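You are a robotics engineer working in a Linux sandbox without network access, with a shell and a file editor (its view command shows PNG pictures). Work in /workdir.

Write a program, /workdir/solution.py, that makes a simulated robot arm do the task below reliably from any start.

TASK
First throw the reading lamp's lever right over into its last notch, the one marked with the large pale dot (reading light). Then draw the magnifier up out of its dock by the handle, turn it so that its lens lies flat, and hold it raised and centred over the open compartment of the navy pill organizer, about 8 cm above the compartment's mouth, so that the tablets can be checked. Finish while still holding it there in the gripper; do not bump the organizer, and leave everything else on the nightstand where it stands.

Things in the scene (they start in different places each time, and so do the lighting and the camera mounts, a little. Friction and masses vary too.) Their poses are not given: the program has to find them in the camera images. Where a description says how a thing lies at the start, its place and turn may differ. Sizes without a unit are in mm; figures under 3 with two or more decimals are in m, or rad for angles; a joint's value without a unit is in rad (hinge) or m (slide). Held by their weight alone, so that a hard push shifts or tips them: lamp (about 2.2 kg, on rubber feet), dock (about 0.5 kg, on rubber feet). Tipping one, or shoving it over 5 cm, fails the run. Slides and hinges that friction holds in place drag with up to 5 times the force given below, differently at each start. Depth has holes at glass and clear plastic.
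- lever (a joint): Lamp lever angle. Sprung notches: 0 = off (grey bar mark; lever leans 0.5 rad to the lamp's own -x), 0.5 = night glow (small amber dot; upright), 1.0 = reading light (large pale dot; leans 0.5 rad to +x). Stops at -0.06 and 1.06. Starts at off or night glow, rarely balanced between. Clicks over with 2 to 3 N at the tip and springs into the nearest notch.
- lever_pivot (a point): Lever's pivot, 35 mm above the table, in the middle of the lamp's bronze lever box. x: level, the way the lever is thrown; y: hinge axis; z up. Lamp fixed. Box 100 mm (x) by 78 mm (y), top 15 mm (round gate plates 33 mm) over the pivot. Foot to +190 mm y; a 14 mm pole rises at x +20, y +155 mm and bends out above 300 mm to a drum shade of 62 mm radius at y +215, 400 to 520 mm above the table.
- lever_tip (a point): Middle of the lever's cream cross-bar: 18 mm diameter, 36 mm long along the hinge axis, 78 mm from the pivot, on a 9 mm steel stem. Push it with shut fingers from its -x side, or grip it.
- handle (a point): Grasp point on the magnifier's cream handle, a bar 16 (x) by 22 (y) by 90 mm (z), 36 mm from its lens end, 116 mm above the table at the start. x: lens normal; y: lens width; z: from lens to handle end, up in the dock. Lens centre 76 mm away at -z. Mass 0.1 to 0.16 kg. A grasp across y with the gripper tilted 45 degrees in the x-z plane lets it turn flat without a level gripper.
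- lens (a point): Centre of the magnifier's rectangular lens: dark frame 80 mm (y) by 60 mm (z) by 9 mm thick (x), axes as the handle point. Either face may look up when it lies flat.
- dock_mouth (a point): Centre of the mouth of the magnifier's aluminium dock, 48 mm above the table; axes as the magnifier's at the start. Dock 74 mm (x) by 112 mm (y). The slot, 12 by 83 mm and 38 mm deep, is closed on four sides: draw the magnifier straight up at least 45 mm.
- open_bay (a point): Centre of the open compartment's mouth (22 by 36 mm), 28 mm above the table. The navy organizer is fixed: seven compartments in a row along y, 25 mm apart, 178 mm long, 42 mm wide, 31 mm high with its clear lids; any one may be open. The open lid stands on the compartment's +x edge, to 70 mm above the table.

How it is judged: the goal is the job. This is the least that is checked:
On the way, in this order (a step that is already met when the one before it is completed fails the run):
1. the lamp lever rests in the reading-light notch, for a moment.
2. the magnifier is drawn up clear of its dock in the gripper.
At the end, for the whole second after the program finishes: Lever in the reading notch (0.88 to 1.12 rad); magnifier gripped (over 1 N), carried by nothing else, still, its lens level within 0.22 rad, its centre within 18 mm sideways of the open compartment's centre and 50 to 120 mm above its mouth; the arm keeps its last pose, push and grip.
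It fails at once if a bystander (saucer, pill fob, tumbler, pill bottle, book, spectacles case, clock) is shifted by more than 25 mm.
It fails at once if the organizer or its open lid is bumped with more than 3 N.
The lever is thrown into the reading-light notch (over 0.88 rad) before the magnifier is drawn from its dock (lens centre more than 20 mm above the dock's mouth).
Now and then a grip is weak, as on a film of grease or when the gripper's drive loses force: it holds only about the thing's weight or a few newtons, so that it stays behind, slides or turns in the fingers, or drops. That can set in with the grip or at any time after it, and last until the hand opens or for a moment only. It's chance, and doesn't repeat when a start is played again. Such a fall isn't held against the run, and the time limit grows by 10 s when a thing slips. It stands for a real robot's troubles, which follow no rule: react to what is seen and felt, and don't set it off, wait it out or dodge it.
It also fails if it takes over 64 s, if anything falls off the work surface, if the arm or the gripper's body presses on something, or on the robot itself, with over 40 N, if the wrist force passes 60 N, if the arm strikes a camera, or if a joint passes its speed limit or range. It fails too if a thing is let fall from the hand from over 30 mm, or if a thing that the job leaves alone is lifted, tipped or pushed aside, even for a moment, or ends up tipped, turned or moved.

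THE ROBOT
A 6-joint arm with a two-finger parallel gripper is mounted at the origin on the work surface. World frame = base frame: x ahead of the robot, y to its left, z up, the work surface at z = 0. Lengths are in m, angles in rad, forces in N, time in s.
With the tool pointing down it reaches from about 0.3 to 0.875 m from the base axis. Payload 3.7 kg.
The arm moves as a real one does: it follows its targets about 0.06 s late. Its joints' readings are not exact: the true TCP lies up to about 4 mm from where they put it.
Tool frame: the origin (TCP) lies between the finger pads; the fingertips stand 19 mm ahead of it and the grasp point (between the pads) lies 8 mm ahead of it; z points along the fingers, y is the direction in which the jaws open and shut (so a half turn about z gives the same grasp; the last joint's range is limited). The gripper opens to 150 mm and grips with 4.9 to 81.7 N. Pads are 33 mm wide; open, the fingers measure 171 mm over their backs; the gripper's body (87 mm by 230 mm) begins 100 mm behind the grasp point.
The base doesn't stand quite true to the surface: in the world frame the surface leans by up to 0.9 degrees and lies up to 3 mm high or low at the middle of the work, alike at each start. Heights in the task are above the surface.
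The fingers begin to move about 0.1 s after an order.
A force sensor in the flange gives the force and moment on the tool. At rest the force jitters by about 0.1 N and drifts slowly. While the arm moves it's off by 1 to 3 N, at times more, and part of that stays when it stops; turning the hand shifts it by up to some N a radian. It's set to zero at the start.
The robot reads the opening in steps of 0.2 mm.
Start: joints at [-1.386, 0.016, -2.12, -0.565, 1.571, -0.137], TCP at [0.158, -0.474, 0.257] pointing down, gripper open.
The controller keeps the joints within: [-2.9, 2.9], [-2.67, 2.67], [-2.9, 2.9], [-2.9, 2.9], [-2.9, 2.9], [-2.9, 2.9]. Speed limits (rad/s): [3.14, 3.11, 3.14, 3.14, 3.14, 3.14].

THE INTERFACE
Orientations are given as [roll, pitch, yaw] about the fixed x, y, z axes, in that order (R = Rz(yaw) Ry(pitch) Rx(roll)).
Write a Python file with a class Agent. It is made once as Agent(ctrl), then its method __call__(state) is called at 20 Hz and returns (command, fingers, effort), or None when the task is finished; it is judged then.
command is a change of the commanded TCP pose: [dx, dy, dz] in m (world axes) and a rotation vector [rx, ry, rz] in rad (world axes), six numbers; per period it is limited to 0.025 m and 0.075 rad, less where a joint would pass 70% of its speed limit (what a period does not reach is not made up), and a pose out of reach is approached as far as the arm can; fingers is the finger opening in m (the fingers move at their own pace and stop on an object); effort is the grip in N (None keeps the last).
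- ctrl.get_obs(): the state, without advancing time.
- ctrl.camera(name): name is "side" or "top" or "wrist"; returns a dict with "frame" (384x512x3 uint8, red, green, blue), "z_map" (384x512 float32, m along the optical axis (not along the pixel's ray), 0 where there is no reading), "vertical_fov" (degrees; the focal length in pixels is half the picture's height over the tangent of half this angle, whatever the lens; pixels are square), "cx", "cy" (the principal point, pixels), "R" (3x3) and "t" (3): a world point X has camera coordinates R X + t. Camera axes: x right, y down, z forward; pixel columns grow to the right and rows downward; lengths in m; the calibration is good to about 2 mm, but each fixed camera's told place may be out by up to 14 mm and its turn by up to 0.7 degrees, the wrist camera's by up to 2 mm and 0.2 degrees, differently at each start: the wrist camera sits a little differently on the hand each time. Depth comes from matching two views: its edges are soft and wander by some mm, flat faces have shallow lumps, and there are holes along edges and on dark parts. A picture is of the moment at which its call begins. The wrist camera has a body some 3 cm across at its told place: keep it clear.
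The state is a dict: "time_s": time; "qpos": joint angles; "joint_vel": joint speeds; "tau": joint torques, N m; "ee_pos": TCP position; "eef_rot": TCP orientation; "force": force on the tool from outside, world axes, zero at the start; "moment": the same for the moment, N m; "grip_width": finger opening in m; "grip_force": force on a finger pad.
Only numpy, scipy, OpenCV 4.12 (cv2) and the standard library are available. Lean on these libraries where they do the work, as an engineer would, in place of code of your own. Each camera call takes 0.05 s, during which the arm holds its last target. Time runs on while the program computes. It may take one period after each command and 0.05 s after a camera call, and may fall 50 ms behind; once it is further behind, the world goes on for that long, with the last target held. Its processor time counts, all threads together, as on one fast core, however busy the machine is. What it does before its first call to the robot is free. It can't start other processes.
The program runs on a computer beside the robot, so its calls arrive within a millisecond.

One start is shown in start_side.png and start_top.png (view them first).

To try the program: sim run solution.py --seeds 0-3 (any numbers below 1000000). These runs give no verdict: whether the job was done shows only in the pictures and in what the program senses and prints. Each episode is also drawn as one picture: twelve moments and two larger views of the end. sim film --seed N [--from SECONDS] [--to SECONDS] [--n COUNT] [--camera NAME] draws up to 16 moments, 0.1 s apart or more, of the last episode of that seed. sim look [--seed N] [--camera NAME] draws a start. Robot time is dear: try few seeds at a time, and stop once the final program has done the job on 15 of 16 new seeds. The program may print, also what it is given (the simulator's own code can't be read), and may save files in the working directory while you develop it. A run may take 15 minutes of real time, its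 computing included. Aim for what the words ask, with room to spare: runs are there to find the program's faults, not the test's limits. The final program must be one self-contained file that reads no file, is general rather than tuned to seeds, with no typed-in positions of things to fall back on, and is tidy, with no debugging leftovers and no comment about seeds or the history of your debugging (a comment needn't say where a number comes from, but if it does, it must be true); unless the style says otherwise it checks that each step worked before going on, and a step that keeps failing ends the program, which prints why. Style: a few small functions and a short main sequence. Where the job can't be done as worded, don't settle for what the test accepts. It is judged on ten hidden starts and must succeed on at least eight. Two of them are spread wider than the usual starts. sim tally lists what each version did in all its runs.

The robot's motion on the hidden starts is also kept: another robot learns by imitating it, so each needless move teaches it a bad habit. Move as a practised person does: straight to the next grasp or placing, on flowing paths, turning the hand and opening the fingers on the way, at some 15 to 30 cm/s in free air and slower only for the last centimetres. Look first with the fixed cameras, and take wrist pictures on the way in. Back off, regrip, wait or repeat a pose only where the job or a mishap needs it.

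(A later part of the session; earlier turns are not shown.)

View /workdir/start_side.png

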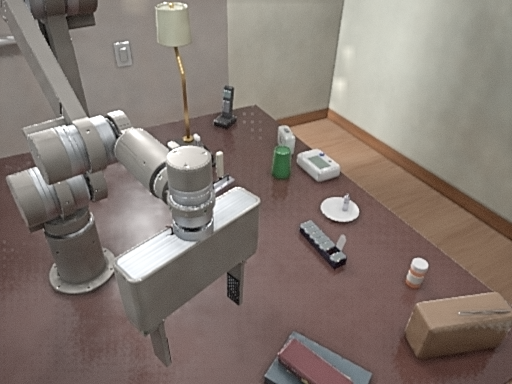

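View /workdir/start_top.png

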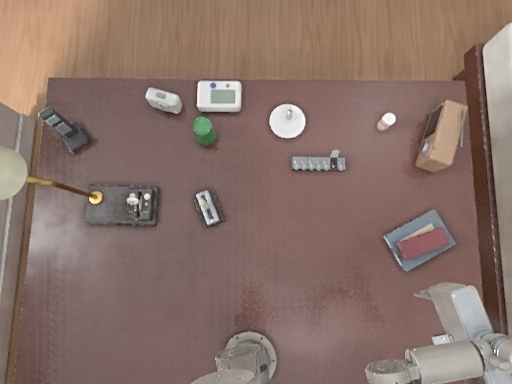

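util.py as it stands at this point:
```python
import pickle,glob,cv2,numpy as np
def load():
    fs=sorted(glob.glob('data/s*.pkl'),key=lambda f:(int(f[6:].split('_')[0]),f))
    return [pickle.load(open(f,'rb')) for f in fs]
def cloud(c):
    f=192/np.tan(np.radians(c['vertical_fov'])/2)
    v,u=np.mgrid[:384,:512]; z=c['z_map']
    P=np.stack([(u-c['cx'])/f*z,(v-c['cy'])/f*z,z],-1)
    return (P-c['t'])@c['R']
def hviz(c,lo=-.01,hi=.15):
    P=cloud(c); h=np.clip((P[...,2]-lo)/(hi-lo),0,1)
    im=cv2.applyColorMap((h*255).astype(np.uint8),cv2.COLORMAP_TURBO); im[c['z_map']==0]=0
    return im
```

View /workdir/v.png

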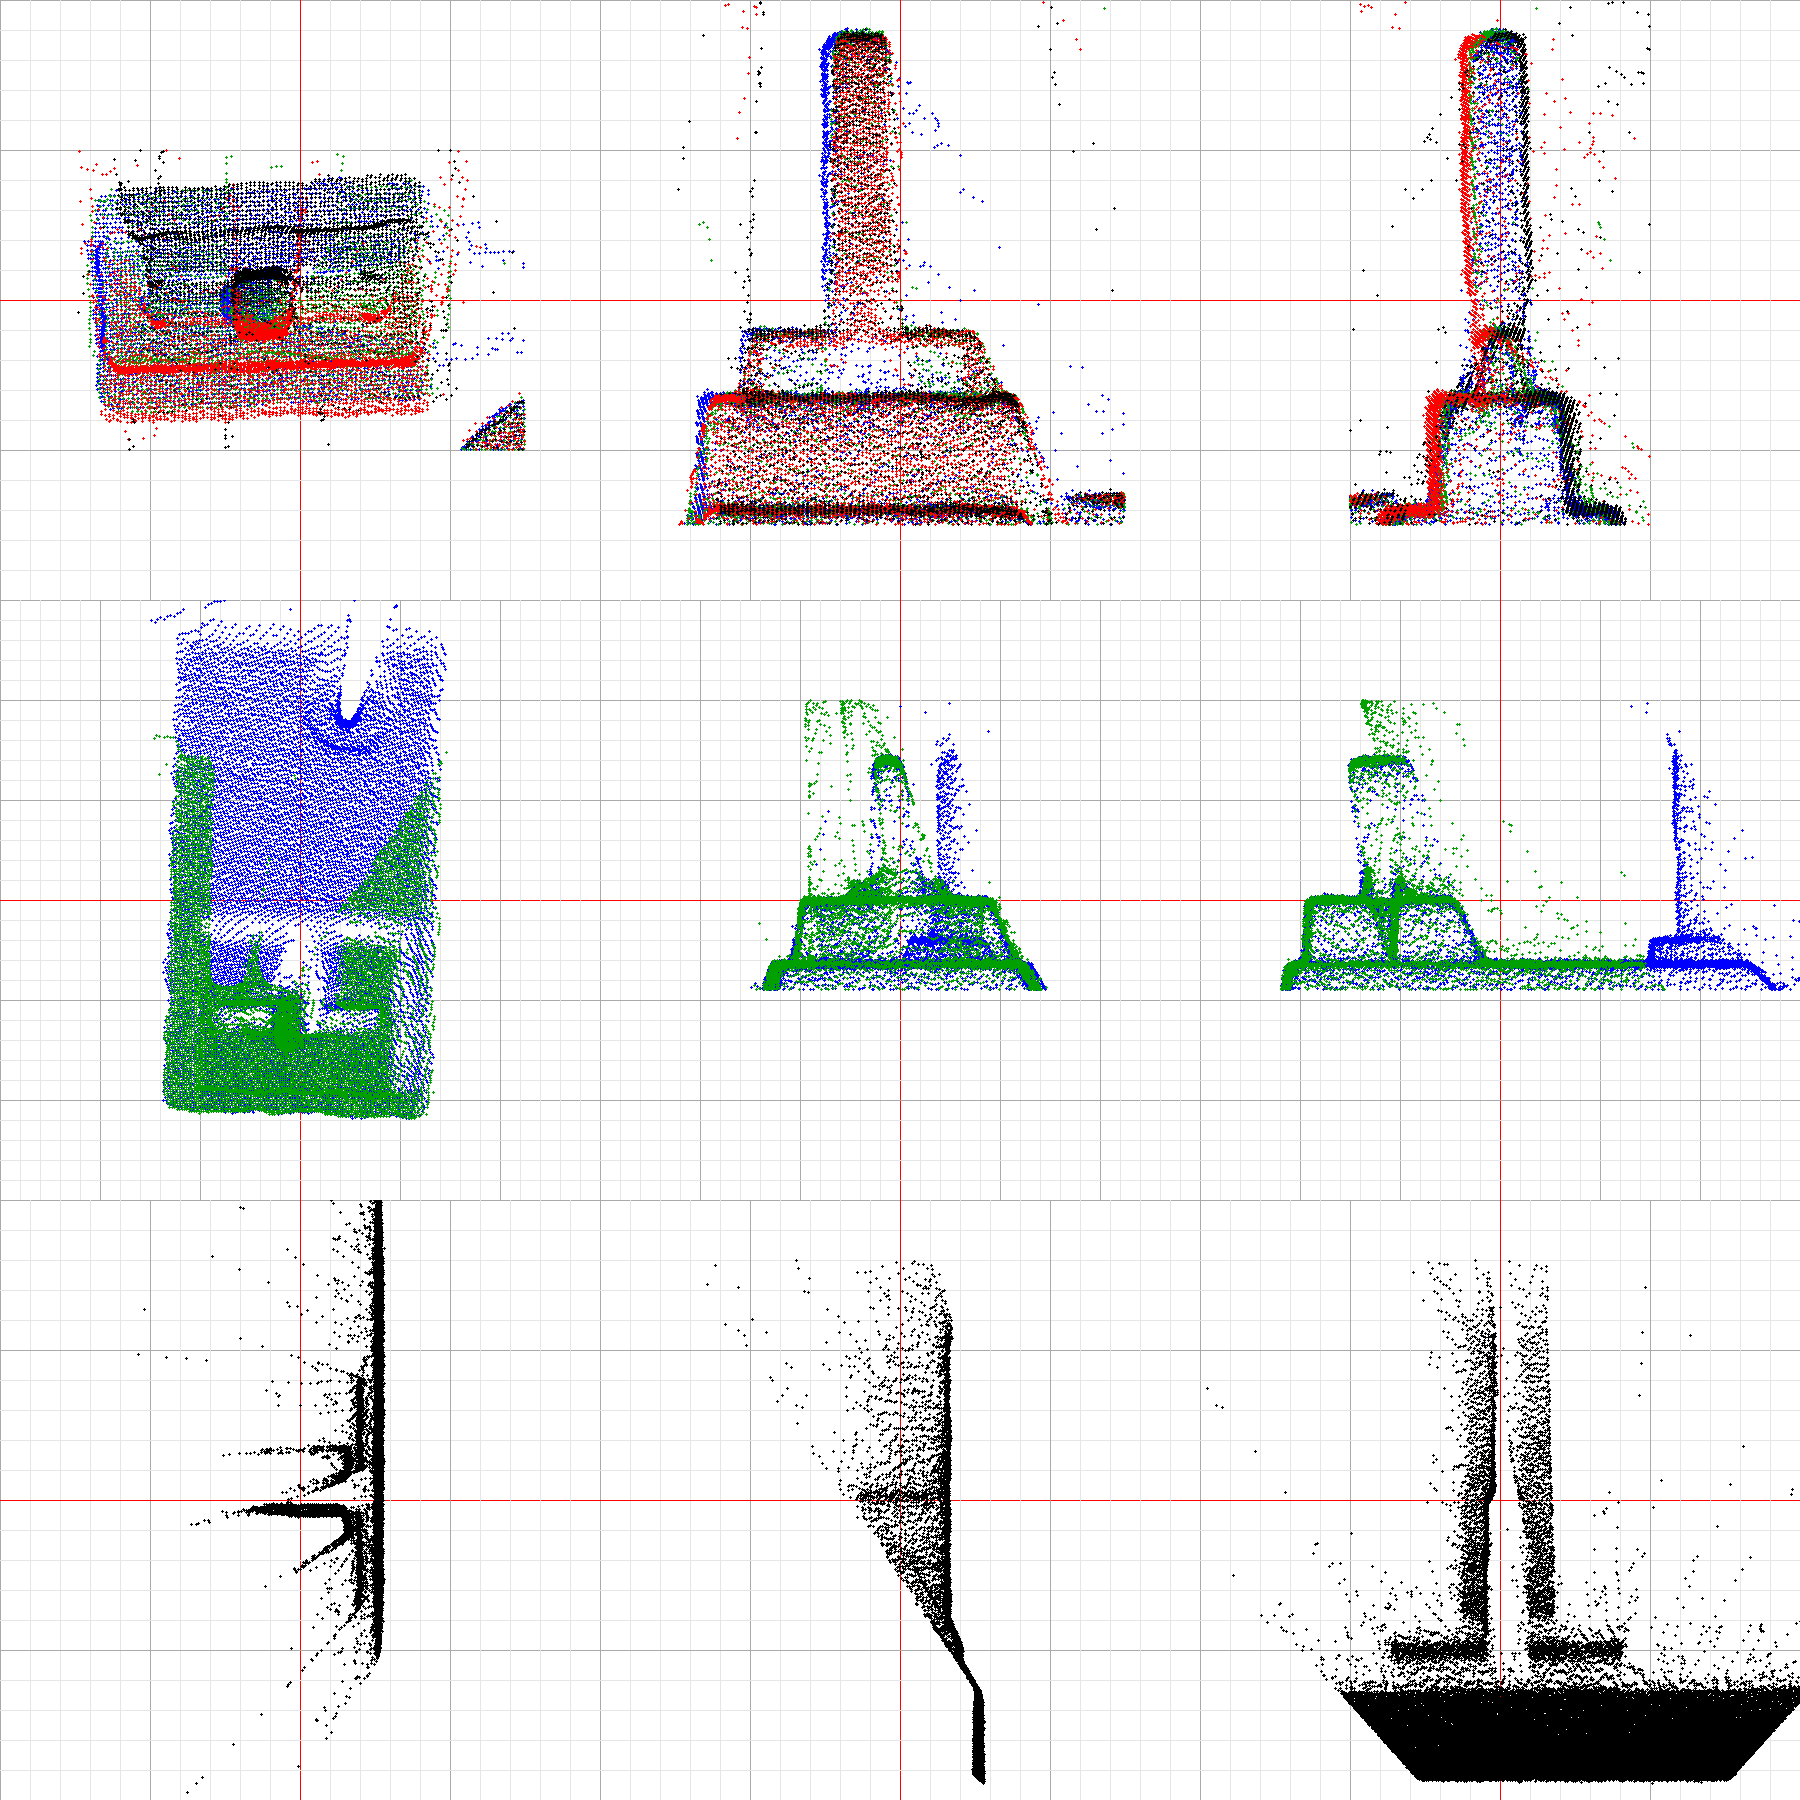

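```bash
cd /workdir; cat > solution.py <<'E'
"""Throw the lamp's lever to reading light, then hold the magnifier flat over the open pill compartment.

Poses are 4x4 matrices. A hand pose has the tool's axes and its origin at the grasp point;
the magnifier's pose has its origin at the handle point.
"""
from collections import deque

import cv2
import numpy as np
from numpy.linalg import inv, norm
from scipy.optimize import least_squares
from scipy.spatial import cKDTree
from scipy.spatial.transform import Rotation

PERIOD = 0.05
FAST, MEDIUM, SLOW, TURN_SPEED = 0.28, 0.18, 0.10, 1.1
GRIP, LIGHT_GRIP, OPENING = 40.0, 6.0, 0.06
TRAVEL_HEIGHT = 0.21        # of the grasp point: the fingertips clear the docked magnifier
HOLD_HEIGHT = 0.08          # of the lens over the compartment's mouth
TRIES = 4
UP = np.array([0.0, 0.0, 1.0])


def mm(*rows):
    return np.array(rows) / 1000


# Shapes are lists of boxes (x0, x1, y0, y1, z0, z1) in the thing's own frame.
LAMP = mm((-65, 65, -52, 190, 0, 18), (-50, 50, -39, 39, 0, 50))
MAGNIFIER = mm((-8, 8, -11, 11, -36, 54), (-4.5, 4.5, -40, 40, -106, -46))
DOCK = mm((-37, 37, -56, 56, 0, 10), (-22, 22, -53, 53, 0, 48),
          (-4.5, 4.5, -40, 40, 0, 70), (-8, 8, -11, 11, 0, 170))
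ORGANIZER = mm((-21, 21, -89, 89, 0, 31))
LIDS = mm(*[(-21, 21, y - 12.5, y + 12.5, 0, 31) for y in range(-75, 76, 25)])
PIVOT_HEIGHT, LEVER_LENGTH, HANDLE_HEIGHT, BAY_HEIGHT, LID_HEIGHT = 0.035, 0.078, 0.116, 0.028, 0.031
LENS, LENS_END = mm((0, 0, -76), (0, 0, -106))

# Spheres (x, y, z, radius) that stand for a body when clearances are worked out.
HAND_BODY = mm((0, -75, -140, 45), (0, 0, -140, 45), (0, 75, -140, 45), (78, 24, -196, 20), (0, 0, -210, 45))
FINGERS = mm(*[(x, y, z, 6) for x in (-11, 11) for y in (-35, 35) for z in (5, -30)])
MAGNIFIER_BODY = mm(*[(0, y, z, 6) for y in (-35, 0, 35) for z in (-100, -76, -52)],
                    *[(0, 0, z, 11) for z in (-20, 0, 22, 45)])
LAMP_TOP = mm(*[(20, 155, z, 7) for z in range(20, 400, 20)], (20, 215, 420, 66), (20, 215, 490, 66))


class Failure(Exception):
    """A step that cannot be made to work."""


# ---------------------------------------------------------------- geometry

def pose(xyz=(0, 0, 0), roll=0.0, pitch=0.0, yaw=0.0):
    T = np.eye(4)
    T[:3, :3] = Rotation.from_euler("xyz", (roll, pitch, yaw)).as_matrix()
    T[:3, 3] = xyz
    return T


def apply(T, points):
    return points @ T[:3, :3].T + T[:3, 3]


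def turn(A, B):
    """The rotation vector, in world axes, that takes pose A's orientation to B's."""
    return Rotation.from_matrix(B[:3, :3] @ A[:3, :3].T).as_rotvec()


def at_height(T, z):
    return pose((0, 0, z - T[2, 3])) @ T


def distance(points, shape):
    """Signed distance of points from a shape."""
    q = np.maximum(shape[:, ::2] - points[..., None, :], points[..., None, :] - shape[:, 1::2])
    return (norm(np.maximum(q, 0), axis=-1) + np.minimum(q.max(-1), 0)).min(-1)


def thin(points, count):
    return points[::len(points) // count + 1]


def fit(points, shape, guess, free):
    """Move a shape onto points along its free axes (x, y, z, roll, pitch, yaw).

    Returns its pose and the mask of the points that lie on it."""
    local = apply(inv(guess), points)
    offset = lambda x: pose(*(lambda v: (v[:3], *v[3:] * 20))(x @ np.eye(6)[free]))
    misfit = lambda x: distance(apply(inv(offset(x)), local), shape)
    x = np.zeros(len(free))
    for scale in (0.005, 0.0015):
        x = least_squares(misfit, x, loss="cauchy", f_scale=scale, x_scale=0.01, ftol=1e-3, max_nfev=12).x
    return guess @ offset(x), abs(misfit(x)) < 0.003


# ---------------------------------------------------------------- seeing

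class View:
    """A picture as world points, with the table's plane and the patches of clear plastic or glass."""

    def __init__(self, shot):
        depth, square = shot["z_map"], np.ones((3, 3), np.uint8)
        rows, cols = np.indices(depth.shape, np.float32)
        focal = len(depth) / 2 / np.tan(np.radians(shot["vertical_fov"]) / 2)
        rays = np.dstack([(cols - shot["cx"]) / focal, (rows - shot["cy"]) / focal, np.ones_like(rows)])
        rays, eye = (rays.reshape(-1, 3) @ shot["R"]).reshape(rays.shape), -shot["R"].T @ shot["t"]
        self.frame, self.grid = shot["frame"], eye + rays * depth[..., None]
        # A pixel on a steep step in depth is a blend of two surfaces.
        step = cv2.dilate(depth, square) - cv2.erode(np.where(depth > 0, depth, 9), square)
        self.solid = (depth > 0) & (step < 12 * depth / focal)
        self.points = self.grid[self.solid]
        sample = thin(self.points, 4000)
        self.plane = np.zeros(3)
        for band in (0.04, 0.02, 0.01, 0.005, 0.003):
            flat = sample[abs(self.height(sample)) < band]
            self.plane = np.linalg.lstsq(np.c_[flat[:, :2], np.ones(len(flat))], flat[:, 2], rcond=None)[0]
        clear = rays[cv2.morphologyEx(np.uint8(depth == 0), cv2.MORPH_OPEN, square) > 0]
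        rise = np.r_[-self.plane[:2], 1]
        self.lids = eye + clear * ((LID_HEIGHT - self.height(eye)) / (clear @ rise))[:, None]

    def table(self, p):
        return p[..., :2] @ self.plane[:2] + self.plane[2]

    def height(self, p):
        return p[..., 2] - self.table(p)

    def near(self, T, shape, margin):
        """The points that stand above the table within a margin of a shape's bounding box."""
        local = apply(inv(T), self.points)
        inside = (local > shape[:, ::2].min(0) - margin) & (local < shape[:, 1::2].max(0) + margin)
        points = self.points[inside.all(1)]
        return points[self.height(points) > 0.006]

    def plan_view(self, centre, half, cell, ceiling):
        """A map seen from straight above, in two layers: solid heights, and clear patches at lid height."""
        size = 2 * round(half / cell) + 1
        layers = np.zeros((2, size, size), np.float32)
        for layer, points in zip(layers, (self.points, self.lids)):
            index, height = np.rint((points[:, :2] - centre) / cell).astype(int) + size // 2, self.height(points)
            keep = (index.min(1) >= 0) & (index.max(1) < size) & (height < 0.19)
            np.maximum.at(layer, (index[keep, 1], index[keep, 0]), np.float32(height[keep]))
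        return cv2.morphologyEx(np.minimum(np.dstack(layers), ceiling), cv2.MORPH_CLOSE, np.ones((2, 2)))


def draw(shape, lids, cell):
    """What View.plan_view shows of a thing with a rim of table round it, and its origin's place in that picture."""
    boxes = np.vstack([shape, lids])
    x, y = (np.arange(round((boxes[:, i].min() - 0.012) / cell), round((boxes[:, i + 1].max() + 0.012) / cell) + 1)
            for i in (0, 2))
    cover = lambda t, a, b: np.clip(np.minimum(t - a / cell, b / cell - t) + 0.5, 0, 1)
    tops = [np.outer(cover(y, *box[2:4]), cover(x, *box[:2])) * box[5] for box in boxes]
    solid, clear = np.max(tops[:len(shape)], 0), sum(tops[len(shape):], 0 * tops[0])
    return np.float32(np.dstack([np.maximum(solid - clear, 0), clear])), np.array([-x[0], -y[0]])


def search(view, models, centre, half, cell, yaws, ceiling):
    """Match models (shape, lids) over a square of table; returns the best one's index, pose and misfit share."""
    scene = view.plan_view(centre, half, cell, ceiling)
    mid, best = len(scene) // 2, (np.inf,)
    templates = [draw(shape, lids, cell) for shape, lids in models]
    for yaw in yaws:
        turned = cv2.warpAffine(scene, cv2.getRotationMatrix2D((mid, mid), np.degrees(yaw), 1), scene.shape[:2])
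        for index, (template, origin) in enumerate(templates):
            misfit, _, corner, _ = cv2.minMaxLoc(cv2.matchTemplate(turned, template, cv2.TM_SQDIFF))
            best = min(best, (misfit / (template ** 2).sum(), index, yaw, *(corner + origin - mid) * cell))
    misfit, index, yaw, x, y = best
    found = pose((*centre, 0), yaw=yaw) @ pose((x, y, 0))
    return index, at_height(found, view.table(found[:3, 3])), misfit


def find_roughly(view, name, shape, lids, ceiling):
    """Search all the table ahead of the robot for a thing."""
    _, found, misfit = search(view, [(shape, lids)], np.array([0.5, 0]), 0.65, 0.005, np.arange(-1.55, 1.6, 0.1), ceiling)
    if misfit > 0.6:
        raise Failure(f"the top camera does not show the {name}")
    return found


def find_bay(view, organizer):
    """The organizer's pose and the middle of its open compartment's mouth, or None."""
    models = [(np.vstack([ORGANIZER * (1, 1, 1, 1, 1, 0.6)]), np.delete(LIDS, k, 0)) for k in range(len(LIDS))]
    yaws = np.arctan2(organizer[1, 0], organizer[0, 0]) + np.linspace(-0.09, 0.09, 5)
    index, found, misfit = search(view, models, organizer[:2, 3], 0.14, 0.003, yaws, LID_HEIGHT)
    return (found, apply(found, np.array([0, LIDS[index, 2:4].mean(), BAY_HEIGHT])), misfit) if misfit < 0.5 else None


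def refine(view, shape, guess):
    """The pose of a thing that stands on the table close to a guess, or None."""
    guess = at_height(guess, view.table(guess[:3, 3]))
    points = thin(view.near(guess, shape, 0.02), 500)
    if len(points) < 100:
        return None
    found, on = fit(points, shape, guess, [0, 1, 5])
    return found if on.mean() > 0.6 else None


def lever_angle(view, lamp):
    """The lever's joint value, from where its cross-bar is seen, or None."""
    x, y, z = (apply(inv(lamp), view.near(lamp, mm((-50, 50, -15, 15, 90, 128)), 0)) - PIVOT_HEIGHT * UP).T
    bar = abs(np.hypot(x, z) - LEVER_LENGTH - 0.004) < 0.007
    if bar.sum() < 25:
        return None
    return 0.5 + np.percentile(np.arctan2(x[bar], z[bar]), (5, 95)).mean()
E
cat > t1.py <<'E'
from util import load
import pickle,time,cv2
from solution import *
yw=lambda T:round(float(np.arctan2(T[1,0],T[0,0])),3)
sh=lambda T: None if T is None else (T[:3,3].round(4).tolist(),yw(T))
D=load(); ims=[]
def proj(c,p):
    f=192/np.tan(np.radians(c['vertical_fov'])/2); q=c['R']@p+c['t']; return (int(round(q[0]/q[2]*f+c['cx'])),int(round(q[1]/q[2]*f+c['cy'])))
Y=np.arange(-1.55,1.6,.1)
for d in D:
    t=time.process_time(); v=View(d['top']); t1=time.process_time()
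    r=[search(v,[m],np.array([.5,0]),.65,.005,Y,c) for m,c in(((LAMP,LIDS[:0]),.05),((DOCK,LIDS[:0]),.17),((ORGANIZER,LIDS),.031))]
    t2=time.process_time(); b=find_bay(v,r[2][1]); t3=time.process_time()
    print([(sh(a[1]),round(a[2],2)) for a in r],b[1].round(3),round(b[2],2),np.diff([t,t1,t2,t3]).round(3))
    im=d['top']['frame'][...,::-1].copy()
    for T,h in((r[0][1],.05),(r[1][1],.048)): cv2.line(im,proj(d['top'],apply(T,np.array([0,0,h]))),proj(d['top'],apply(T,np.array([0,.06,h]))),(0,0,255))
    cv2.circle(im,proj(d['top'],b[1]),2,(0,255,0),-1); ims.append(cv2.resize(im[80:270,70:400],None,fx=2,fy=2))
    if d is D[0]: R0=r
cv2.imwrite('v.png',np.vstack([np.hstack(ims[r*3:r*3+3]) for r in range(4)]))
log,pics=pickle.load(open('log/ex.pkl','rb'))
for i,(st,c) in enumerate(pics):
    t=time.process_time(); v=View(c); t1=time.process_time(); b=find_bay(v,R0[2][1]); t2=time.process_time(); l=refine(v,LAMP,R0[0][1]); t3=time.process_time(); k=refine(v,DOCK,R0[1][1])
    print(i,b and (b[1].round(4),yw(b[0]),round(b[2],2)),sh(l),l is not None and lever_angle(v,l),sh(k),np.diff([t,t1,t2,t3]).round(3))
E
python3 t1.py
```

View /workdir/v.png

```text
[(([0.6413, 0.2412, 0.0014], -0.35), np.float32(0.14)), (([0.6667, 0.0452, -0.0017], 1.45), np.float32(0.24)), (([0.4897, -0.1213, -0.0031], 0.25), np.float32(0.38))] [ 0.484 -0.123  0.025] 0.2 [0.646 5.43  0.306]
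[(([0.5547, 0.4082, 0.0072], 0.05), np.float32(0.13)), (([0.5783, -0.2261, -0.0074], 1.45), np.float32(0.2)), (([0.4529, -0.0378, -0.0024], 0.25), np.float32(0.35))] [ 0.461 -0.09   0.026] 0.2 [0.617 5.135 0.288]
[(([0.5677, 0.4552, 0.02], 0.15), np.float32(0.13)), (([0.4666, -0.1924, 0.0101], 1.45), np.float32(0.17)), (([0.6041, 0.0369, 0.0137], 0.25), np.float32(0.35))] [0.607 0.009 0.042] 0.2 [0.356 5.808 0.418]
[(([0.4514, 0.3214, 0.0127], 0.15), np.float32(0.12)), (([0.6317, 0.1578, 0.0108], -1.55), np.float32(0.18)), (([0.4094, -0.2107, 0.01], -0.05), np.float32(0.35))] [ 0.401 -0.26   0.038] 0.19 [0.095 6.434 0.295]
[(([0.4606, 0.3124, -0.006], -0.05), np.float32(0.13)), (([0.571, 0.1661, -0.0089], 1.25), np.float32(0.18)), (([0.5859, -0.3005, -0.0155], 0.15), np.float32(0.33))] [ 0.579 -0.28   0.012] 0.18 [0.264 5.7   0.317]
[(([0.6578, 0.2745, 0.0035], -0.25), np.float32(0.11)), (([0.5125, 0.062, 0.0012], 1.05), np.float32(0.25)), (([0.479, -0.2192, -0.0024], -0.05), np.float32(0.32))] [ 0.48  -0.141  0.026] 0.2 [0.086 6.085 0.38 ]
[(([0.537, 0.2385, 0.0086], -0.05), np.float32(0.11)), (([0.4099, -0.215, 0.0068], -1.35), np.float32(0.17)), (([0.6522, 0.0669, 0.0077], -0.35), np.float32(0.36))] [0.665 0.112 0.036] 0.21 [0.102 6.129 0.415]
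[(([0.4869, 0.349, 0.0058], 0.45), np.float32(0.17)), (([0.5685, -0.2652, -0.0012], 1.45), np.float32(0.19)), (([0.6985, -0.0713, 0.0018], -0.25), np.float32(0.35))] [ 0.696 -0.071  0.03 ] 0.21 [0.084 6.738 0.307]
[(([0.6041, 0.2801, 0.0135], -0.05), np.float32(0.12)), (([0.6549, 0.0697, 0.0107], 1.25), np.float32(0.28)), (([0.5359, -0.3446, 0.0059], -0.25), np.float32(0.38))] [ 0.525 -0.396  0.034] 0.18 [0.514 6.712 0.411]
[(([0.5213, 0.3644, 0.0098], 0.35), np.float32(0.1)), (([0.5291, -0.1979, 0.0028], -1.45), np.float32(0.21)), (([0.5585, 0.1749, 0.0074], 0.25), np.float32(0.32))] [0.563 0.147 0.035] 0.15 [0.531 6.717 0.424]
[(([0.5137, 0.2912, 0.0103], -0.15), np.float32(0.12)), (([0.4853, -0.0428, 0.0029], 1.35), np.float32(0.21)), (([0.5167, -0.2662, -0.0023], -0.05), np.float32(0.33))] [ 0.511 -0.316  0.026] 0.17 [0.094 7.168 0.408]
[(([0.4306, 0.414, 0.0088], -0.05), np.float32(0.13)), (([0.562, -0.0161, 0.0023], -1.15), np.float32(0.2)), (([0.5618, -0.2081, -0.0], 0.15), np.float32(0.35))] [ 0.561 -0.233  0.028] 0.2 [0.826 6.923 0.417]
0 None None False None [0.609 0.346 0.033]
1 None None False None [0.092 0.615 0.036]
2 (array([ 0.4759, -0.1279,  0.0357]), 0.25, np.float32(0.28)) None False ([0.6571, 0.0406, 0.0109], 1.627) [0.299 0.574 0.035]
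3 (array([ 0.4781, -0.1243,  0.0352]), 0.25, np.float32(0.29)) ([0.6126, 0.2397, 0.0132], -0.379) None ([0.6582, 0.0414, 0.0104], 1.604) [0.175 0.5   0.109]
4 None ([0.6291, 0.234, 0.0128], -0.333) 0.404586725460124 ([0.6586, 0.042, 0.0099], 1.628) [0.078 0.602 0.115]
5 None ([0.6281, 0.2387, 0.0123], -0.325) 0.4429587847069932 ([0.6585, 0.0405, 0.0093], 1.608) [0.08  0.57  0.102]
6 None ([0.629, 0.2374, 0.0116], -0.334) 0.4293485443784072 ([0.6596, 0.0405, 0.0089], 1.604) [0.064 0.578 0.092]
7 (array([ 0.4565, -0.0276,  0.0348]), 0.25, np.float32(0.42)) ([0.6274, 0.2359, 0.0125], -0.357) None ([0.6635, 0.0419, 0.0097], 1.572) [0.207 0.624 0.159]
8 None ([0.6345, 0.2292, 0.012], -0.348) None ([0.6612, 0.0392, 0.0093], 1.602) [0.098 0.636 0.129]
9 (array([ 0.4802, -0.1206,  0.0324]), 0.25, np.float32(0.24)) None False ([0.6634, 0.041, 0.0078], 1.615) [0.099 0.631 0.042]
10 (array([ 0.4781, -0.1243,  0.0324]), 0.25, np.float32(0.34)) None False None [0.095 0.638 0.047]
11 (array([ 0.4766, -0.1308,  0.0341]), 0.25, np.float32(0.37)) ([0.6341, 0.2265, 0.0113], -0.333) None ([0.6613, 0.0371, 0.0087], 1.608) [0.192 0.627 0.165]
12 (array([ 0.4788, -0.1272,  0.0354]), 0.25, np.float32(0.24)) ([0.6283, 0.2306, 0.0138], -0.318) None ([0.6609, 0.0385, 0.0106], 1.61) [0.111 0.633 0.151]
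```

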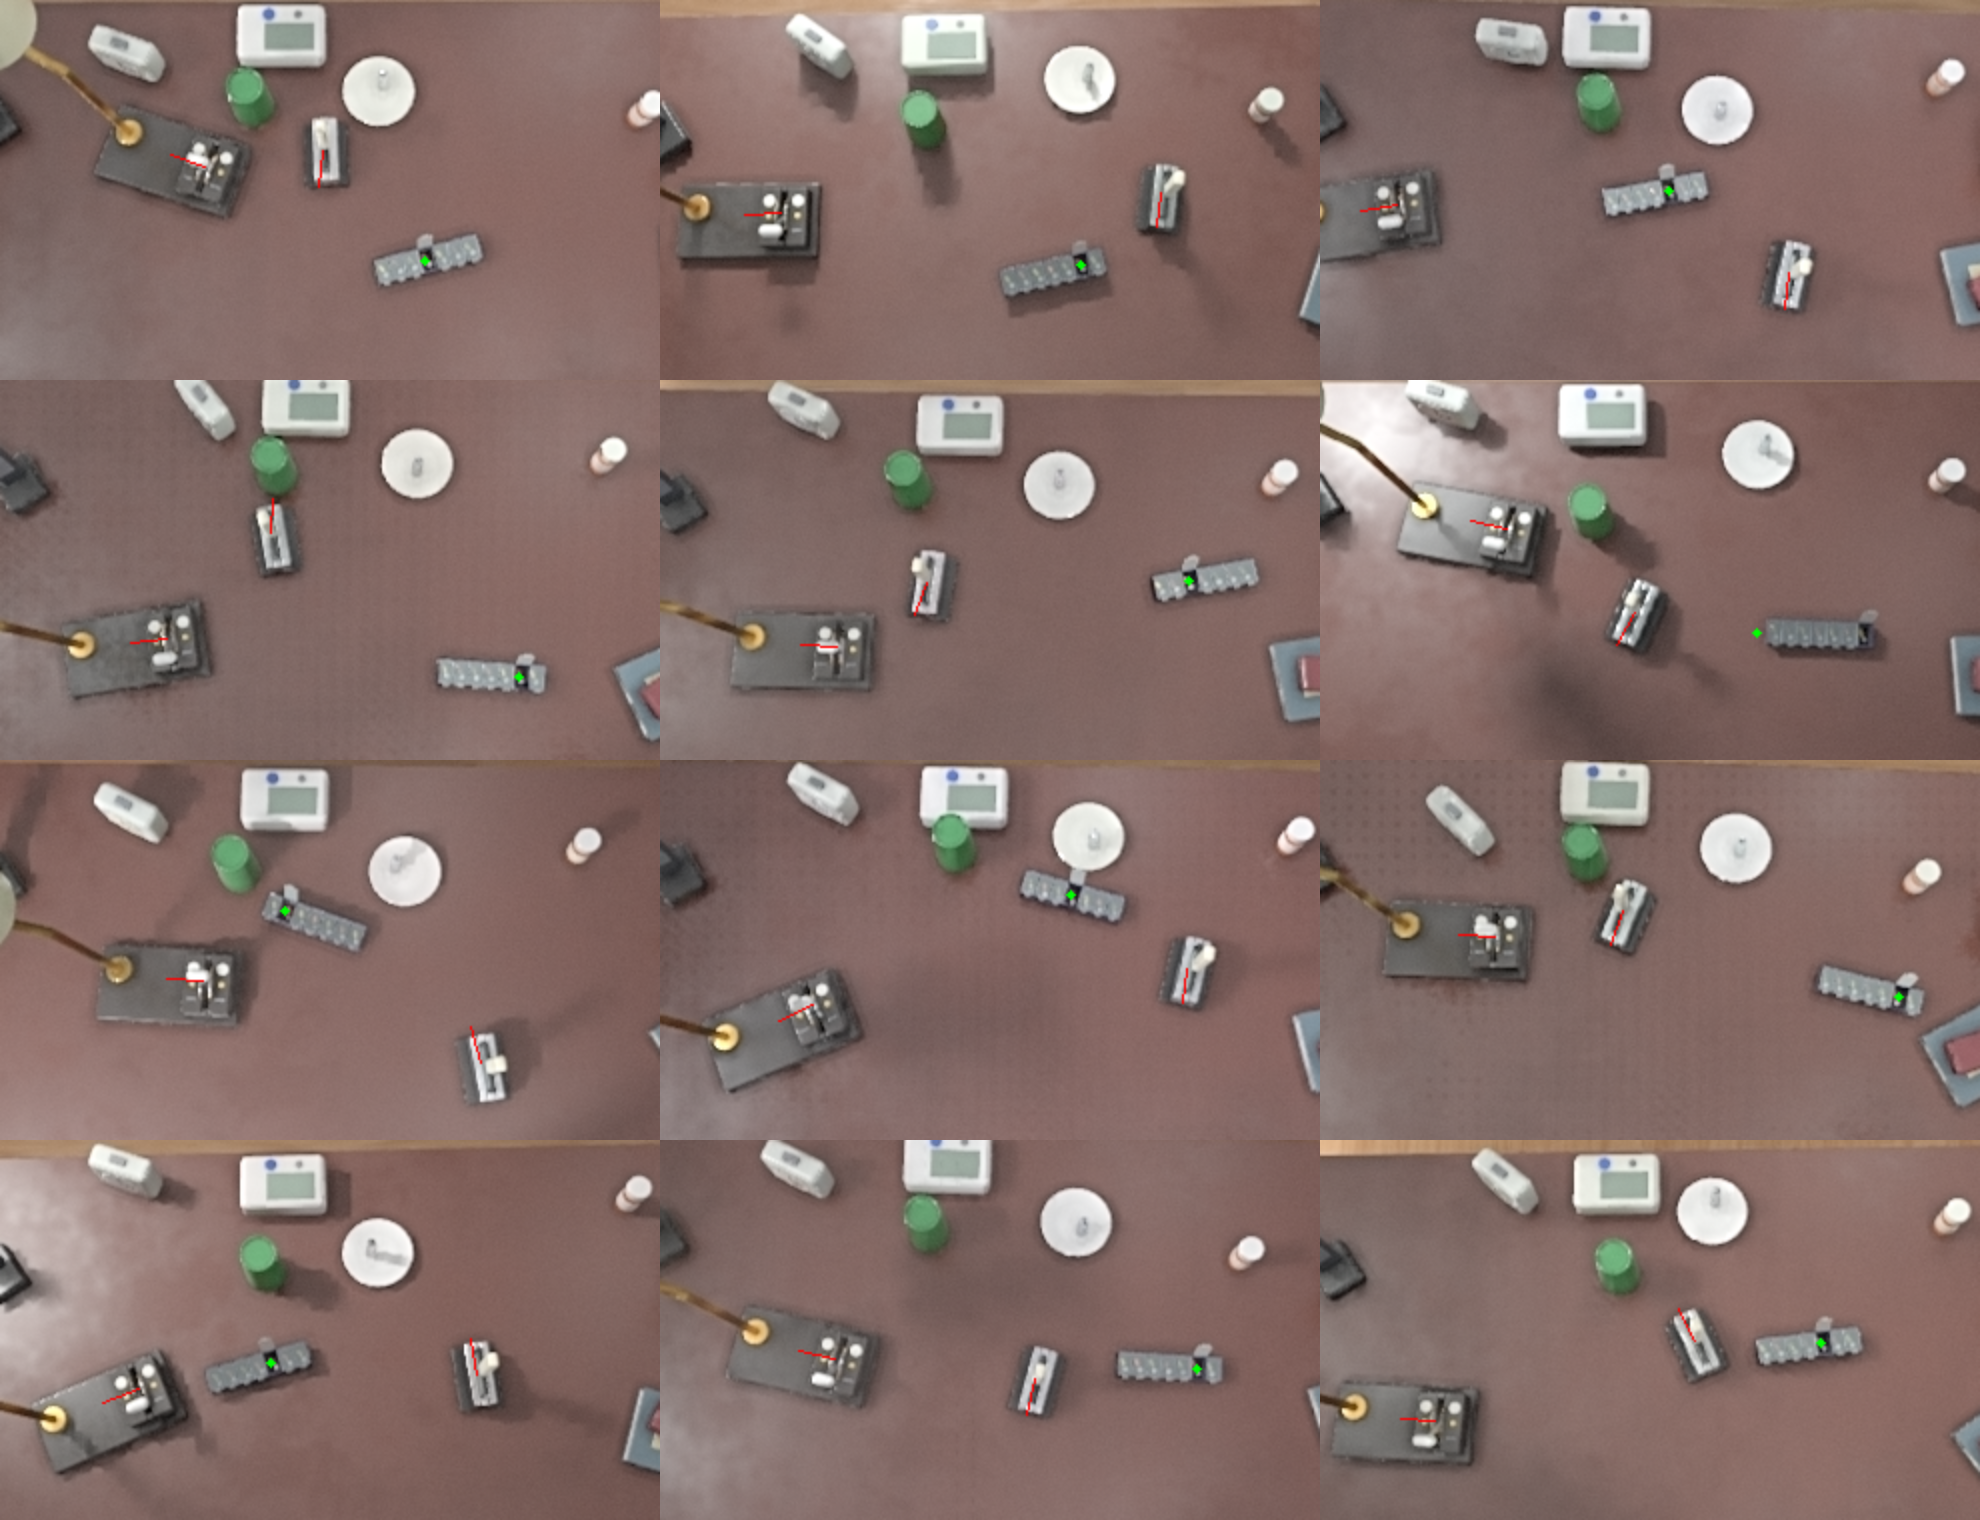

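```bash
cd /workdir; cat > t3.py <<'E'
import time,cv2,numpy as np,scipy,scipy.fft as F
cv2.setNumThreads(1); print(scipy.__version__,np.__version__)
def T(n,f):
    f(); t=time.process_time()
    for _ in range(10): f()
    print(n,round((time.process_time()-t)*100,2),'ms')
for N,tp in((261,(54,32)),(95,(68,22))):
    s=np.random.rand(N,N).astype('f');t=np.random.rand(*tp).astype('f')
    T('sq',lambda:cv2.matchTemplate(s,t,cv2.TM_SQDIFF));T('cc',lambda:cv2.matchTemplate(s,t,cv2.TM_CCORR));T('f2d',lambda:cv2.filter2D(s,-1,t));T('box',lambda:cv2.boxFilter(s,-1,tp))
    T('warp',lambda:cv2.warpAffine(s,cv2.getRotationMatrix2D((9,9),20,1),s.shape))
s=np.random.rand(256,256).astype('f');T('fft',lambda:F.irfft2(F.rfft2(s)))
a=np.random.rand(384,512,3).astype('f');M=np.random.rand(3,4).astype('f');T('tr',lambda:cv2.transform(a,M));T('mm',lambda:a.reshape(-1,3)@M[:,:3]);m=a[...,0]>.1;T('idx',lambda:a[m]);T('cmp',lambda:a.reshape(-1,3).compress(m.ravel(),0)); T('inr',lambda:cv2.inRange(a,(0,0,0),(.5,.5,.5)))
E
OPENBLAS_NUM_THREADS=1 python3 t3.py
```

```text
1.16.1 2.3.5
sq 3.44 ms
cc 0.88 ms
f2d 31.0 ms
box 0.16 ms
warp 0.41 ms
sq 0.31 ms
cc 0.12 ms
f2d 6.27 ms
box 0.05 ms
warp 0.13 ms
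fft 0.91 ms
tr 0.23 ms
mm 0.91 ms
idx 5.91 ms
cmp 1.18 ms
inr 0.71 ms
```

```bash
cd /workdir; python3 - <<'E'
s=open('solution.py').read()
i=s.index('# ---------------------------------------------------------------- seeing')
s=s[:i]+'''# ---------------------------------------------------------------- seeing

class View:
    """A picture as world points, with the table's plane and the patches of clear plastic or glass."""

    def __init__(self, shot):
        depth, square = shot["z_map"], np.ones((3, 3), np.uint8)
        focal = len(depth) / 2 / np.tan(np.radians(shot["vertical_fov"]) / 2)
        unproject = shot["R"].T @ inv([[focal, 0, shot["cx"]], [0, focal, shot["cy"]], [0, 0, 1]])
        self.frame, eye = shot["frame"], -shot["R"].T @ shot["t"]
        self.grid = cv2.transform(PIXELS * depth[..., None], np.c_[unproject, eye])
        # A pixel on a steep step in depth is a blend of two surfaces.
        step = cv2.dilate(depth, square) - cv2.erode(np.where(depth > 0, depth, 9), square)
        self.solid = (depth > 0) & (step < depth * float(12 / focal))
        sample = self.grid[::6, ::6][self.solid[::6, ::6]]
        self.plane = np.zeros(3)
        for band in (0.04, 0.02, 0.01, 0.005, 0.003):
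            flat = sample[abs(self.height(sample)) < band]
            self.plane = np.linalg.lstsq(np.c_[flat[:, :2], np.ones(len(flat))], flat[:, 2], rcond=None)[0]
        self.heights = cv2.transform(self.grid, np.r_[-self.plane[:2], 1, -self.plane[2]][None])
        self.points = self.pick(self.solid & (self.heights > 0.005))
        # Clear plastic gives no depth: its pixels are put at the height of the organizer's lids.
        rays = PIXELS[cv2.morphologyEx(np.uint8(depth == 0), cv2.MORPH_OPEN, square) > 0] @ unproject.T
        self.lids = eye + rays * ((LID_HEIGHT - self.height(eye)) / (rays @ np.r_[-self.plane[:2], 1]))[:, None]

    def pick(self, mask):
        return self.grid.reshape(-1, 3).compress(mask.ravel(), 0)

    def table(self, p):
        return p[..., :2] @ self.plane[:2] + self.plane[2]

    def height(self, p):
        return p[..., 2] - self.table(p)

    def within(self, T, shape, margin=0.0):
        """The points above the table that lie in the bounding box of a shape at pose T."""
        local = cv2.transform(self.points[None], inv(T)[:3])
        inside = cv2.inRange(local, shape[:, ::2].min(0) - margin, shape[:, 1::2].max(0) + margin)
        return self.points.compress(inside[0], 0)

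    def plan_view(self, centre, half, cell):
        """A height map seen from straight above; clear patches count as negative heights."""
        size = 2 * round(half / cell) + 1
        layers = np.zeros((2, size, size), np.float32)
        for layer, points in zip(layers, (self.points, self.lids)):
            (col, row), height = np.rint((points[:, :2] - centre).T / cell).astype(int) + size // 2, self.height(points)
            keep = (np.minimum(row, col) >= 0) & (np.maximum(row, col) < size) & (height < TALLEST)
            np.maximum.at(layer, (row[keep], col[keep]), np.float32(height[keep]))
        solid, clear = (cv2.morphologyEx(layer, cv2.MORPH_CLOSE, np.ones((3, 3))) for layer in layers)
        return np.where((clear > 0) & (solid < 0.045), -clear, solid)


def draw(shape, cell):
    """A shape's height map with a rim of table round it, and its origin's place in that map."""
    x, y = (np.arange(round((shape[:, i].min() - 0.012) / cell), round((shape[:, i + 1].max() + 0.012) / cell) + 1)
            for i in (0, 2))
    cover = lambda t, a, b: np.clip(np.minimum(t - a / cell, b / cell - t) + 0.5, 0, 1)
    tops = np.array([np.outer(cover(y, *box[2:4]), cover(x, *box[:2])) * box[5] for box in shape], np.float32)
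    return tops.clip(min=0).max(0) + tops.clip(max=0).sum(0), -np.array([x[0], y[0]])


def search(view, shapes, centre, half, cell, yaws):
    """Match shapes over a square of table; returns the best one's index, its pose and its share of misfit."""
    templates = [draw(shape, cell) for shape in shapes]
    scene = view.plan_view(centre, half, cell).clip(max=max(templates[0][0].max(), 0.012))
    mid, best = len(scene) // 2, (np.inf,)
    for yaw in yaws:
        turned = cv2.warpAffine(scene, cv2.getRotationMatrix2D((mid, mid), np.degrees(yaw), 1), scene.shape)
        for index, (template, origin) in enumerate(templates):
            misfit, _, corner, _ = cv2.minMaxLoc(cv2.matchTemplate(turned, template, cv2.TM_SQDIFF))
            best = min(best, (misfit / (template ** 2).sum(), index, yaw, *(corner + origin - mid) * cell))
    misfit, index, yaw, x, y = best
    found = pose((*centre, 0), yaw=yaw) @ pose((x, y, 0))
    return index, at_height(found, view.table(found[:3, 3])), misfit


def find_roughly(view, name, shape):
    """Search all the table ahead of the robot for a thing."""
    _, found, misfit = search(view, [shape], np.array([0.5, 0]), 0.64, 0.005, np.linspace(-1.55, 1.55, 26))
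    if misfit > 0.6:
        raise Failure(f"the top camera does not show the {name}")
    return found


def find_bay(view, organizer):
    """The pose of the middle of the open compartment's mouth, or None."""
    shapes = [np.vstack([np.delete(LIDS, k, 0), OPEN_BAY + (0, 0, y, y, 0, 0)]) for k, y in enumerate(BAYS)]
    yaws = yaw_of(organizer) + np.linspace(-0.12, 0.12, 7)
    index, found, misfit = search(view, shapes, organizer[:2, 3], 0.15, 0.003, yaws)
    view.misfit=misfit
    return found @ pose((0, BAYS[index], BAY_HEIGHT)) if misfit < 0.4 else None


def refine(view, shape, guess):
    """The pose of a thing that stands on the table close to a guess, or None."""
    guess = at_height(guess, view.table(guess[:3, 3]))
    for margin in (0.03, 0.008):
        points = thin(view.within(guess, shape, margin), 400)
        if len(points) < 100:
            return None
        guess, on = fit(points, shape, guess, [0, 1, 5], margin / 5)
    view.misfit=on.mean()
    return guess if on.mean() > 0.6 else None


def lever_tip(angle):
    """Where the lever's cross-bar lies in the lamp's frame, at a joint value."""
    return np.stack([LEVER_LENGTH * np.sin(angle - 0.5), 0 * angle, PIVOT_HEIGHT + LEVER_LENGTH * np.cos(angle - 0.5)], -1)


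def lever_angle(view, lamp):
    """The lever's joint value, from where its cross-bar is seen, or None."""
    points = thin(apply(inv(lamp), view.within(lamp, mm((-55, 55, -14, 14, 96, 126)))), 300) * (1, 0, 1)
    angles = np.arange(-0.1, 1.11, 0.01)
    off = norm(points - lever_tip(angles)[:, None], axis=2) - BAR_RADIUS
    votes = np.exp(-(off / 0.003) ** 2).sum(1)
    return angles[votes.argmax()] if votes.max() > 20 else None
'''
a=s.index('def fit('); b=s.index('# ---------------------------------------------------------------- seeing')
s=s[:a]+'''def fit(points, shape, guess, free, scale):
    """Move a shape onto points along its free axes (x, y, z, roll, pitch, yaw), heeding those within about `scale`.

    Returns its pose and the mask of the points that lie on it."""
    local, axes = apply(inv(guess), points), np.diag([1, 1, 1, 20, 20, 20])[free]
    offset = lambda x: pose((x @ axes)[:3], *(x @ axes)[3:])
    misfit = lambda x: distance(apply(inv(offset(x)), local), shape)
    best = least_squares(misfit, np.zeros(len(free)), loss="cauchy", f_scale=scale, x_scale=0.01, ftol=1e-3, max_nfev=12)
    return guess @ offset(best.x), abs(best.fun) < 0.003


'''+s[b:]
s=s.replace('''ORGANIZER = mm((-21, 21, -89, 89, 0, 31))
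LIDS = mm(*[(-21, 21, y - 12.5, y + 12.5, 0, 31) for y in range(-75, 76, 25)])
''','''BAYS = np.arange(-3, 4) * 0.025
LIDS = mm((-21, 21, -12.5, 12.5, 0, -31)) + np.outer(BAYS, (0, 0, 1, 1, 0, 0))     # negative height: clear plastic
OPEN_BAY = mm((-21, 21, -12.5, 12.5, 0, 12), (23, 33, -11, 11, 0, -20))
BAR_RADIUS, TALLEST = 0.009, 0.19
''').replace('''UP = np.array([0.0, 0.0, 1.0])
''','''UP = np.array([0.0, 0.0, 1.0])
PIXELS = np.float32(np.dstack([*np.meshgrid(np.arange(512), np.arange(384)), np.ones((384, 512))]))
cv2.setNumThreads(1)
''').replace('''def at_height''','''def yaw_of(T):
    return np.arctan2(T[1, 0], T[0, 0])


def at_height''')
open('solution.py','w').write(s)
E
cat > t1.py <<'E'
from util import load
import pickle,time,cv2
from solution import *
yw=lambda T:round(float(np.arctan2(T[1,0],T[0,0])),3)
sh=lambda T: None if T is None else (T[:3,3].round(4).tolist(),yw(T))
D=load(); ims=[]
Y=np.linspace(-1.55,1.55,26)
for d in D:
    t=time.process_time(); v=View(d['top']); t1=time.process_time()
    r=[search(v,[m],np.array([.5,0]),.64,.005,Y) for m in(LAMP,DOCK,LIDS)]
    t2=time.process_time(); b=find_bay(v,r[2][1]); t3=time.process_time()
    print([(sh(a[1]),round(float(a[2]),2)) for a in r],sh(b),round(v.misfit,2),np.diff([t,t1,t2,t3]).round(3))
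    if d is D[0]: R0=r
log,pics=pickle.load(open('log/ex.pkl','rb'))
for i,(st,c) in enumerate(pics):
    t=time.process_time(); v=View(c); t1=time.process_time(); b=find_bay(v,R0[2][1]);m=v.misfit; t2=time.process_time(); l=refine(v,LAMP,R0[0][1]);m2=v.misfit; t3=time.process_time(); k=refine(v,DOCK,R0[1][1])
    print(i,sh(b),round(m,2),sh(l),round(m2,2),l is not None and lever_angle(v,l),sh(k),round(v.misfit,2),np.diff([t,t1,t2,t3]).round(3))
E
OPENBLAS_NUM_THREADS=1 python3 t1.py
```

```text
[(([0.638, 0.2341, 0.001], -0.31), 0.14), (([0.663, 0.0407, -0.0021], 1.178), 0.26), (([0.4827, -0.1263, -0.0034], 0.31), 0.46)] ([0.4827, -0.1263, 0.0246], 0.23) 0.16 [0.072 0.462 0.038]
[(([0.5501, 0.4039, 0.0073], 0.062), 0.12), (([0.5742, -0.2317, -0.0077], -1.426), 0.2), (([0.4466, -0.0406, -0.0024], 0.186), 0.4)] ([0.4564, -0.0927, 0.0256], 0.186) 0.16 [0.052 0.381 0.039]
[(([0.563, 0.4494, 0.02], 0.186), 0.11), (([0.4612, -0.1965, 0.0101], 1.426), 0.18), (([0.6013, 0.0292, 0.0137], 0.186), 0.35)] ([0.603, 0.0041, 0.0417], 0.186) 0.19 [0.029 0.47  0.04 ]
[(([0.4457, 0.3154, 0.0128], 0.186), 0.12), (([0.6269, 0.1527, 0.0108], -1.55), 0.15), (([0.4015, -0.2143, 0.0102], -0.062), 0.34)] ([0.3984, -0.2642, 0.0382], -0.062) 0.14 [0.011 0.465 0.038]
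[(([0.454, 0.3084, -0.006], -0.062), 0.11), (([0.5658, 0.1634, -0.0089], 1.302), 0.19), (([0.5788, -0.3108, -0.0157], 0.186), 0.35)] ([0.5737, -0.2833, 0.0124], 0.186) 0.16 [0.01  0.467 0.039]
[(([0.6528, 0.2714, 0.0035], -0.186), 0.11), (([0.5098, 0.0577, 0.0012], 1.054), 0.25), (([0.4761, -0.2239, -0.0023], -0.062), 0.28)] ([0.4781, -0.1429, 0.0258], -0.062) 0.14 [0.026 0.463 0.04 ]
[(([0.5295, 0.2336, 0.0087], -0.062), 0.11), (([0.4009, -0.2216, 0.0068], -1.426), 0.17), (([0.6463, 0.0634, 0.0077], -0.31), 0.4)] ([0.6624, 0.1075, 0.0357], -0.35) 0.21 [0.012 0.373 0.025]
[(([0.4834, 0.345, 0.0058], 0.434), 0.16), (([0.5656, -0.2687, -0.0011], -1.55), 0.21), (([0.6922, -0.0721, 0.0019], -0.31), 0.39)] ([0.6922, -0.0721, 0.0299], -0.27) 0.12 [0.007 0.309 0.026]
[(([0.6025, 0.2792, 0.0135], -0.062), 0.12), (([0.6522, 0.0668, 0.0107], 1.178), 0.22), (([0.5305, -0.3517, 0.0059], -0.186), 0.42)] ([0.52, -0.3975, 0.0339], -0.226) 0.16 [0.009 0.334 0.026]
[(([0.5197, 0.3618, 0.0095], 0.434), 0.1), (([0.5242, -0.2008, 0.0026], -1.302), 0.22), (([0.5558, 0.1701, 0.0071], 0.31), 0.43)] ([0.5585, 0.1451, 0.0351], 0.23) 0.15 [0.007 0.332 0.027]
[(([0.5076, 0.2835, 0.0101], -0.186), 0.12), (([0.4779, -0.0473, 0.0029], 1.426), 0.22), (([0.5132, -0.2713, -0.0024], -0.062), 0.35)] ([0.5122, -0.3183, 0.0257], -0.022) 0.16 [0.008 0.333 0.026]
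[(([0.4253, 0.4104, 0.0088], -0.062), 0.13), (([0.557, -0.0194, 0.0023], -1.054), 0.23), (([0.5532, -0.2121, 0.0], 0.062), 0.45)] ([0.5598, -0.2364, 0.028], 0.142) 0.16 [0.007 0.32  0.025]
0 None 0.81 None 0.81 False None 0.81 [0.052 0.026 0.001]
1 None 0.52 None 0.52 False None 0.52 [0.025 0.028 0.   ]
2 ([0.4711, -0.1295, 0.0357], 0.27) 0.19 None 0.19 False ([0.6566, 0.0404, 0.0108], 1.632) 0.98 [0.008 0.027 0.001]
3 ([0.4739, -0.1283, 0.0351], 0.23) 0.14 ([0.6125, 0.2397, 0.0131], -0.381) 0.83 None ([0.658, 0.0411, 0.0104], 1.601) 0.95 [0.023 0.029 0.018]
4 None 0.55 ([0.6281, 0.234, 0.0127], -0.332) 0.89 0.44999999999999973 ([0.6585, 0.0423, 0.0098], 1.621) 0.97 [0.007 0.028 0.017]
5 None 1.0 ([0.6263, 0.2382, 0.0122], -0.353) 0.82 0.45999999999999974 ([0.6602, 0.0406, 0.0092], 1.604) 0.98 [0.008 0.027 0.02 ]
6 None 1.0 ([0.6294, 0.2374, 0.0115], -0.337) 0.9 0.4099999999999998 ([0.6606, 0.0406, 0.0088], 1.604) 0.97 [0.007 0.028 0.017]
7 ([0.4536, -0.0284, 0.0347], 0.23) 0.31 ([0.6274, 0.2357, 0.0124], -0.346) 0.9 None ([0.6632, 0.0417, 0.0096], 1.599) 0.94 [0.008 0.028 0.017]
8 None 0.64 ([0.6259, 0.2325, 0.012], -0.353) 0.82 0.47999999999999976 ([0.6617, 0.0392, 0.0093], 1.603) 0.92 [0.023 0.029 0.018]
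9 ([0.4762, -0.1247, 0.0324], 0.23) 0.13 None 0.13 False ([0.6626, 0.041, 0.0077], 1.621) 0.98 [0.007 0.026 0.   ]
10 ([0.4733, -0.1254, 0.0324], 0.23) 0.21 None 0.21 False None 0.21 [0.008 0.027 0.   ]
11 ([0.4724, -0.1349, 0.034], 0.23) 0.22 ([0.6349, 0.2267, 0.0111], -0.342) 0.86 None ([0.6615, 0.0368, 0.0086], 1.617) 0.98 [0.008 0.029 0.019]
12 ([0.4746, -0.1313, 0.0353], 0.23) 0.1 ([0.6276, 0.2308, 0.0136], -0.33) 0.94 None ([0.6597, 0.0385, 0.0104], 1.598) 0.94 [0.008 0.026 0.017]
```

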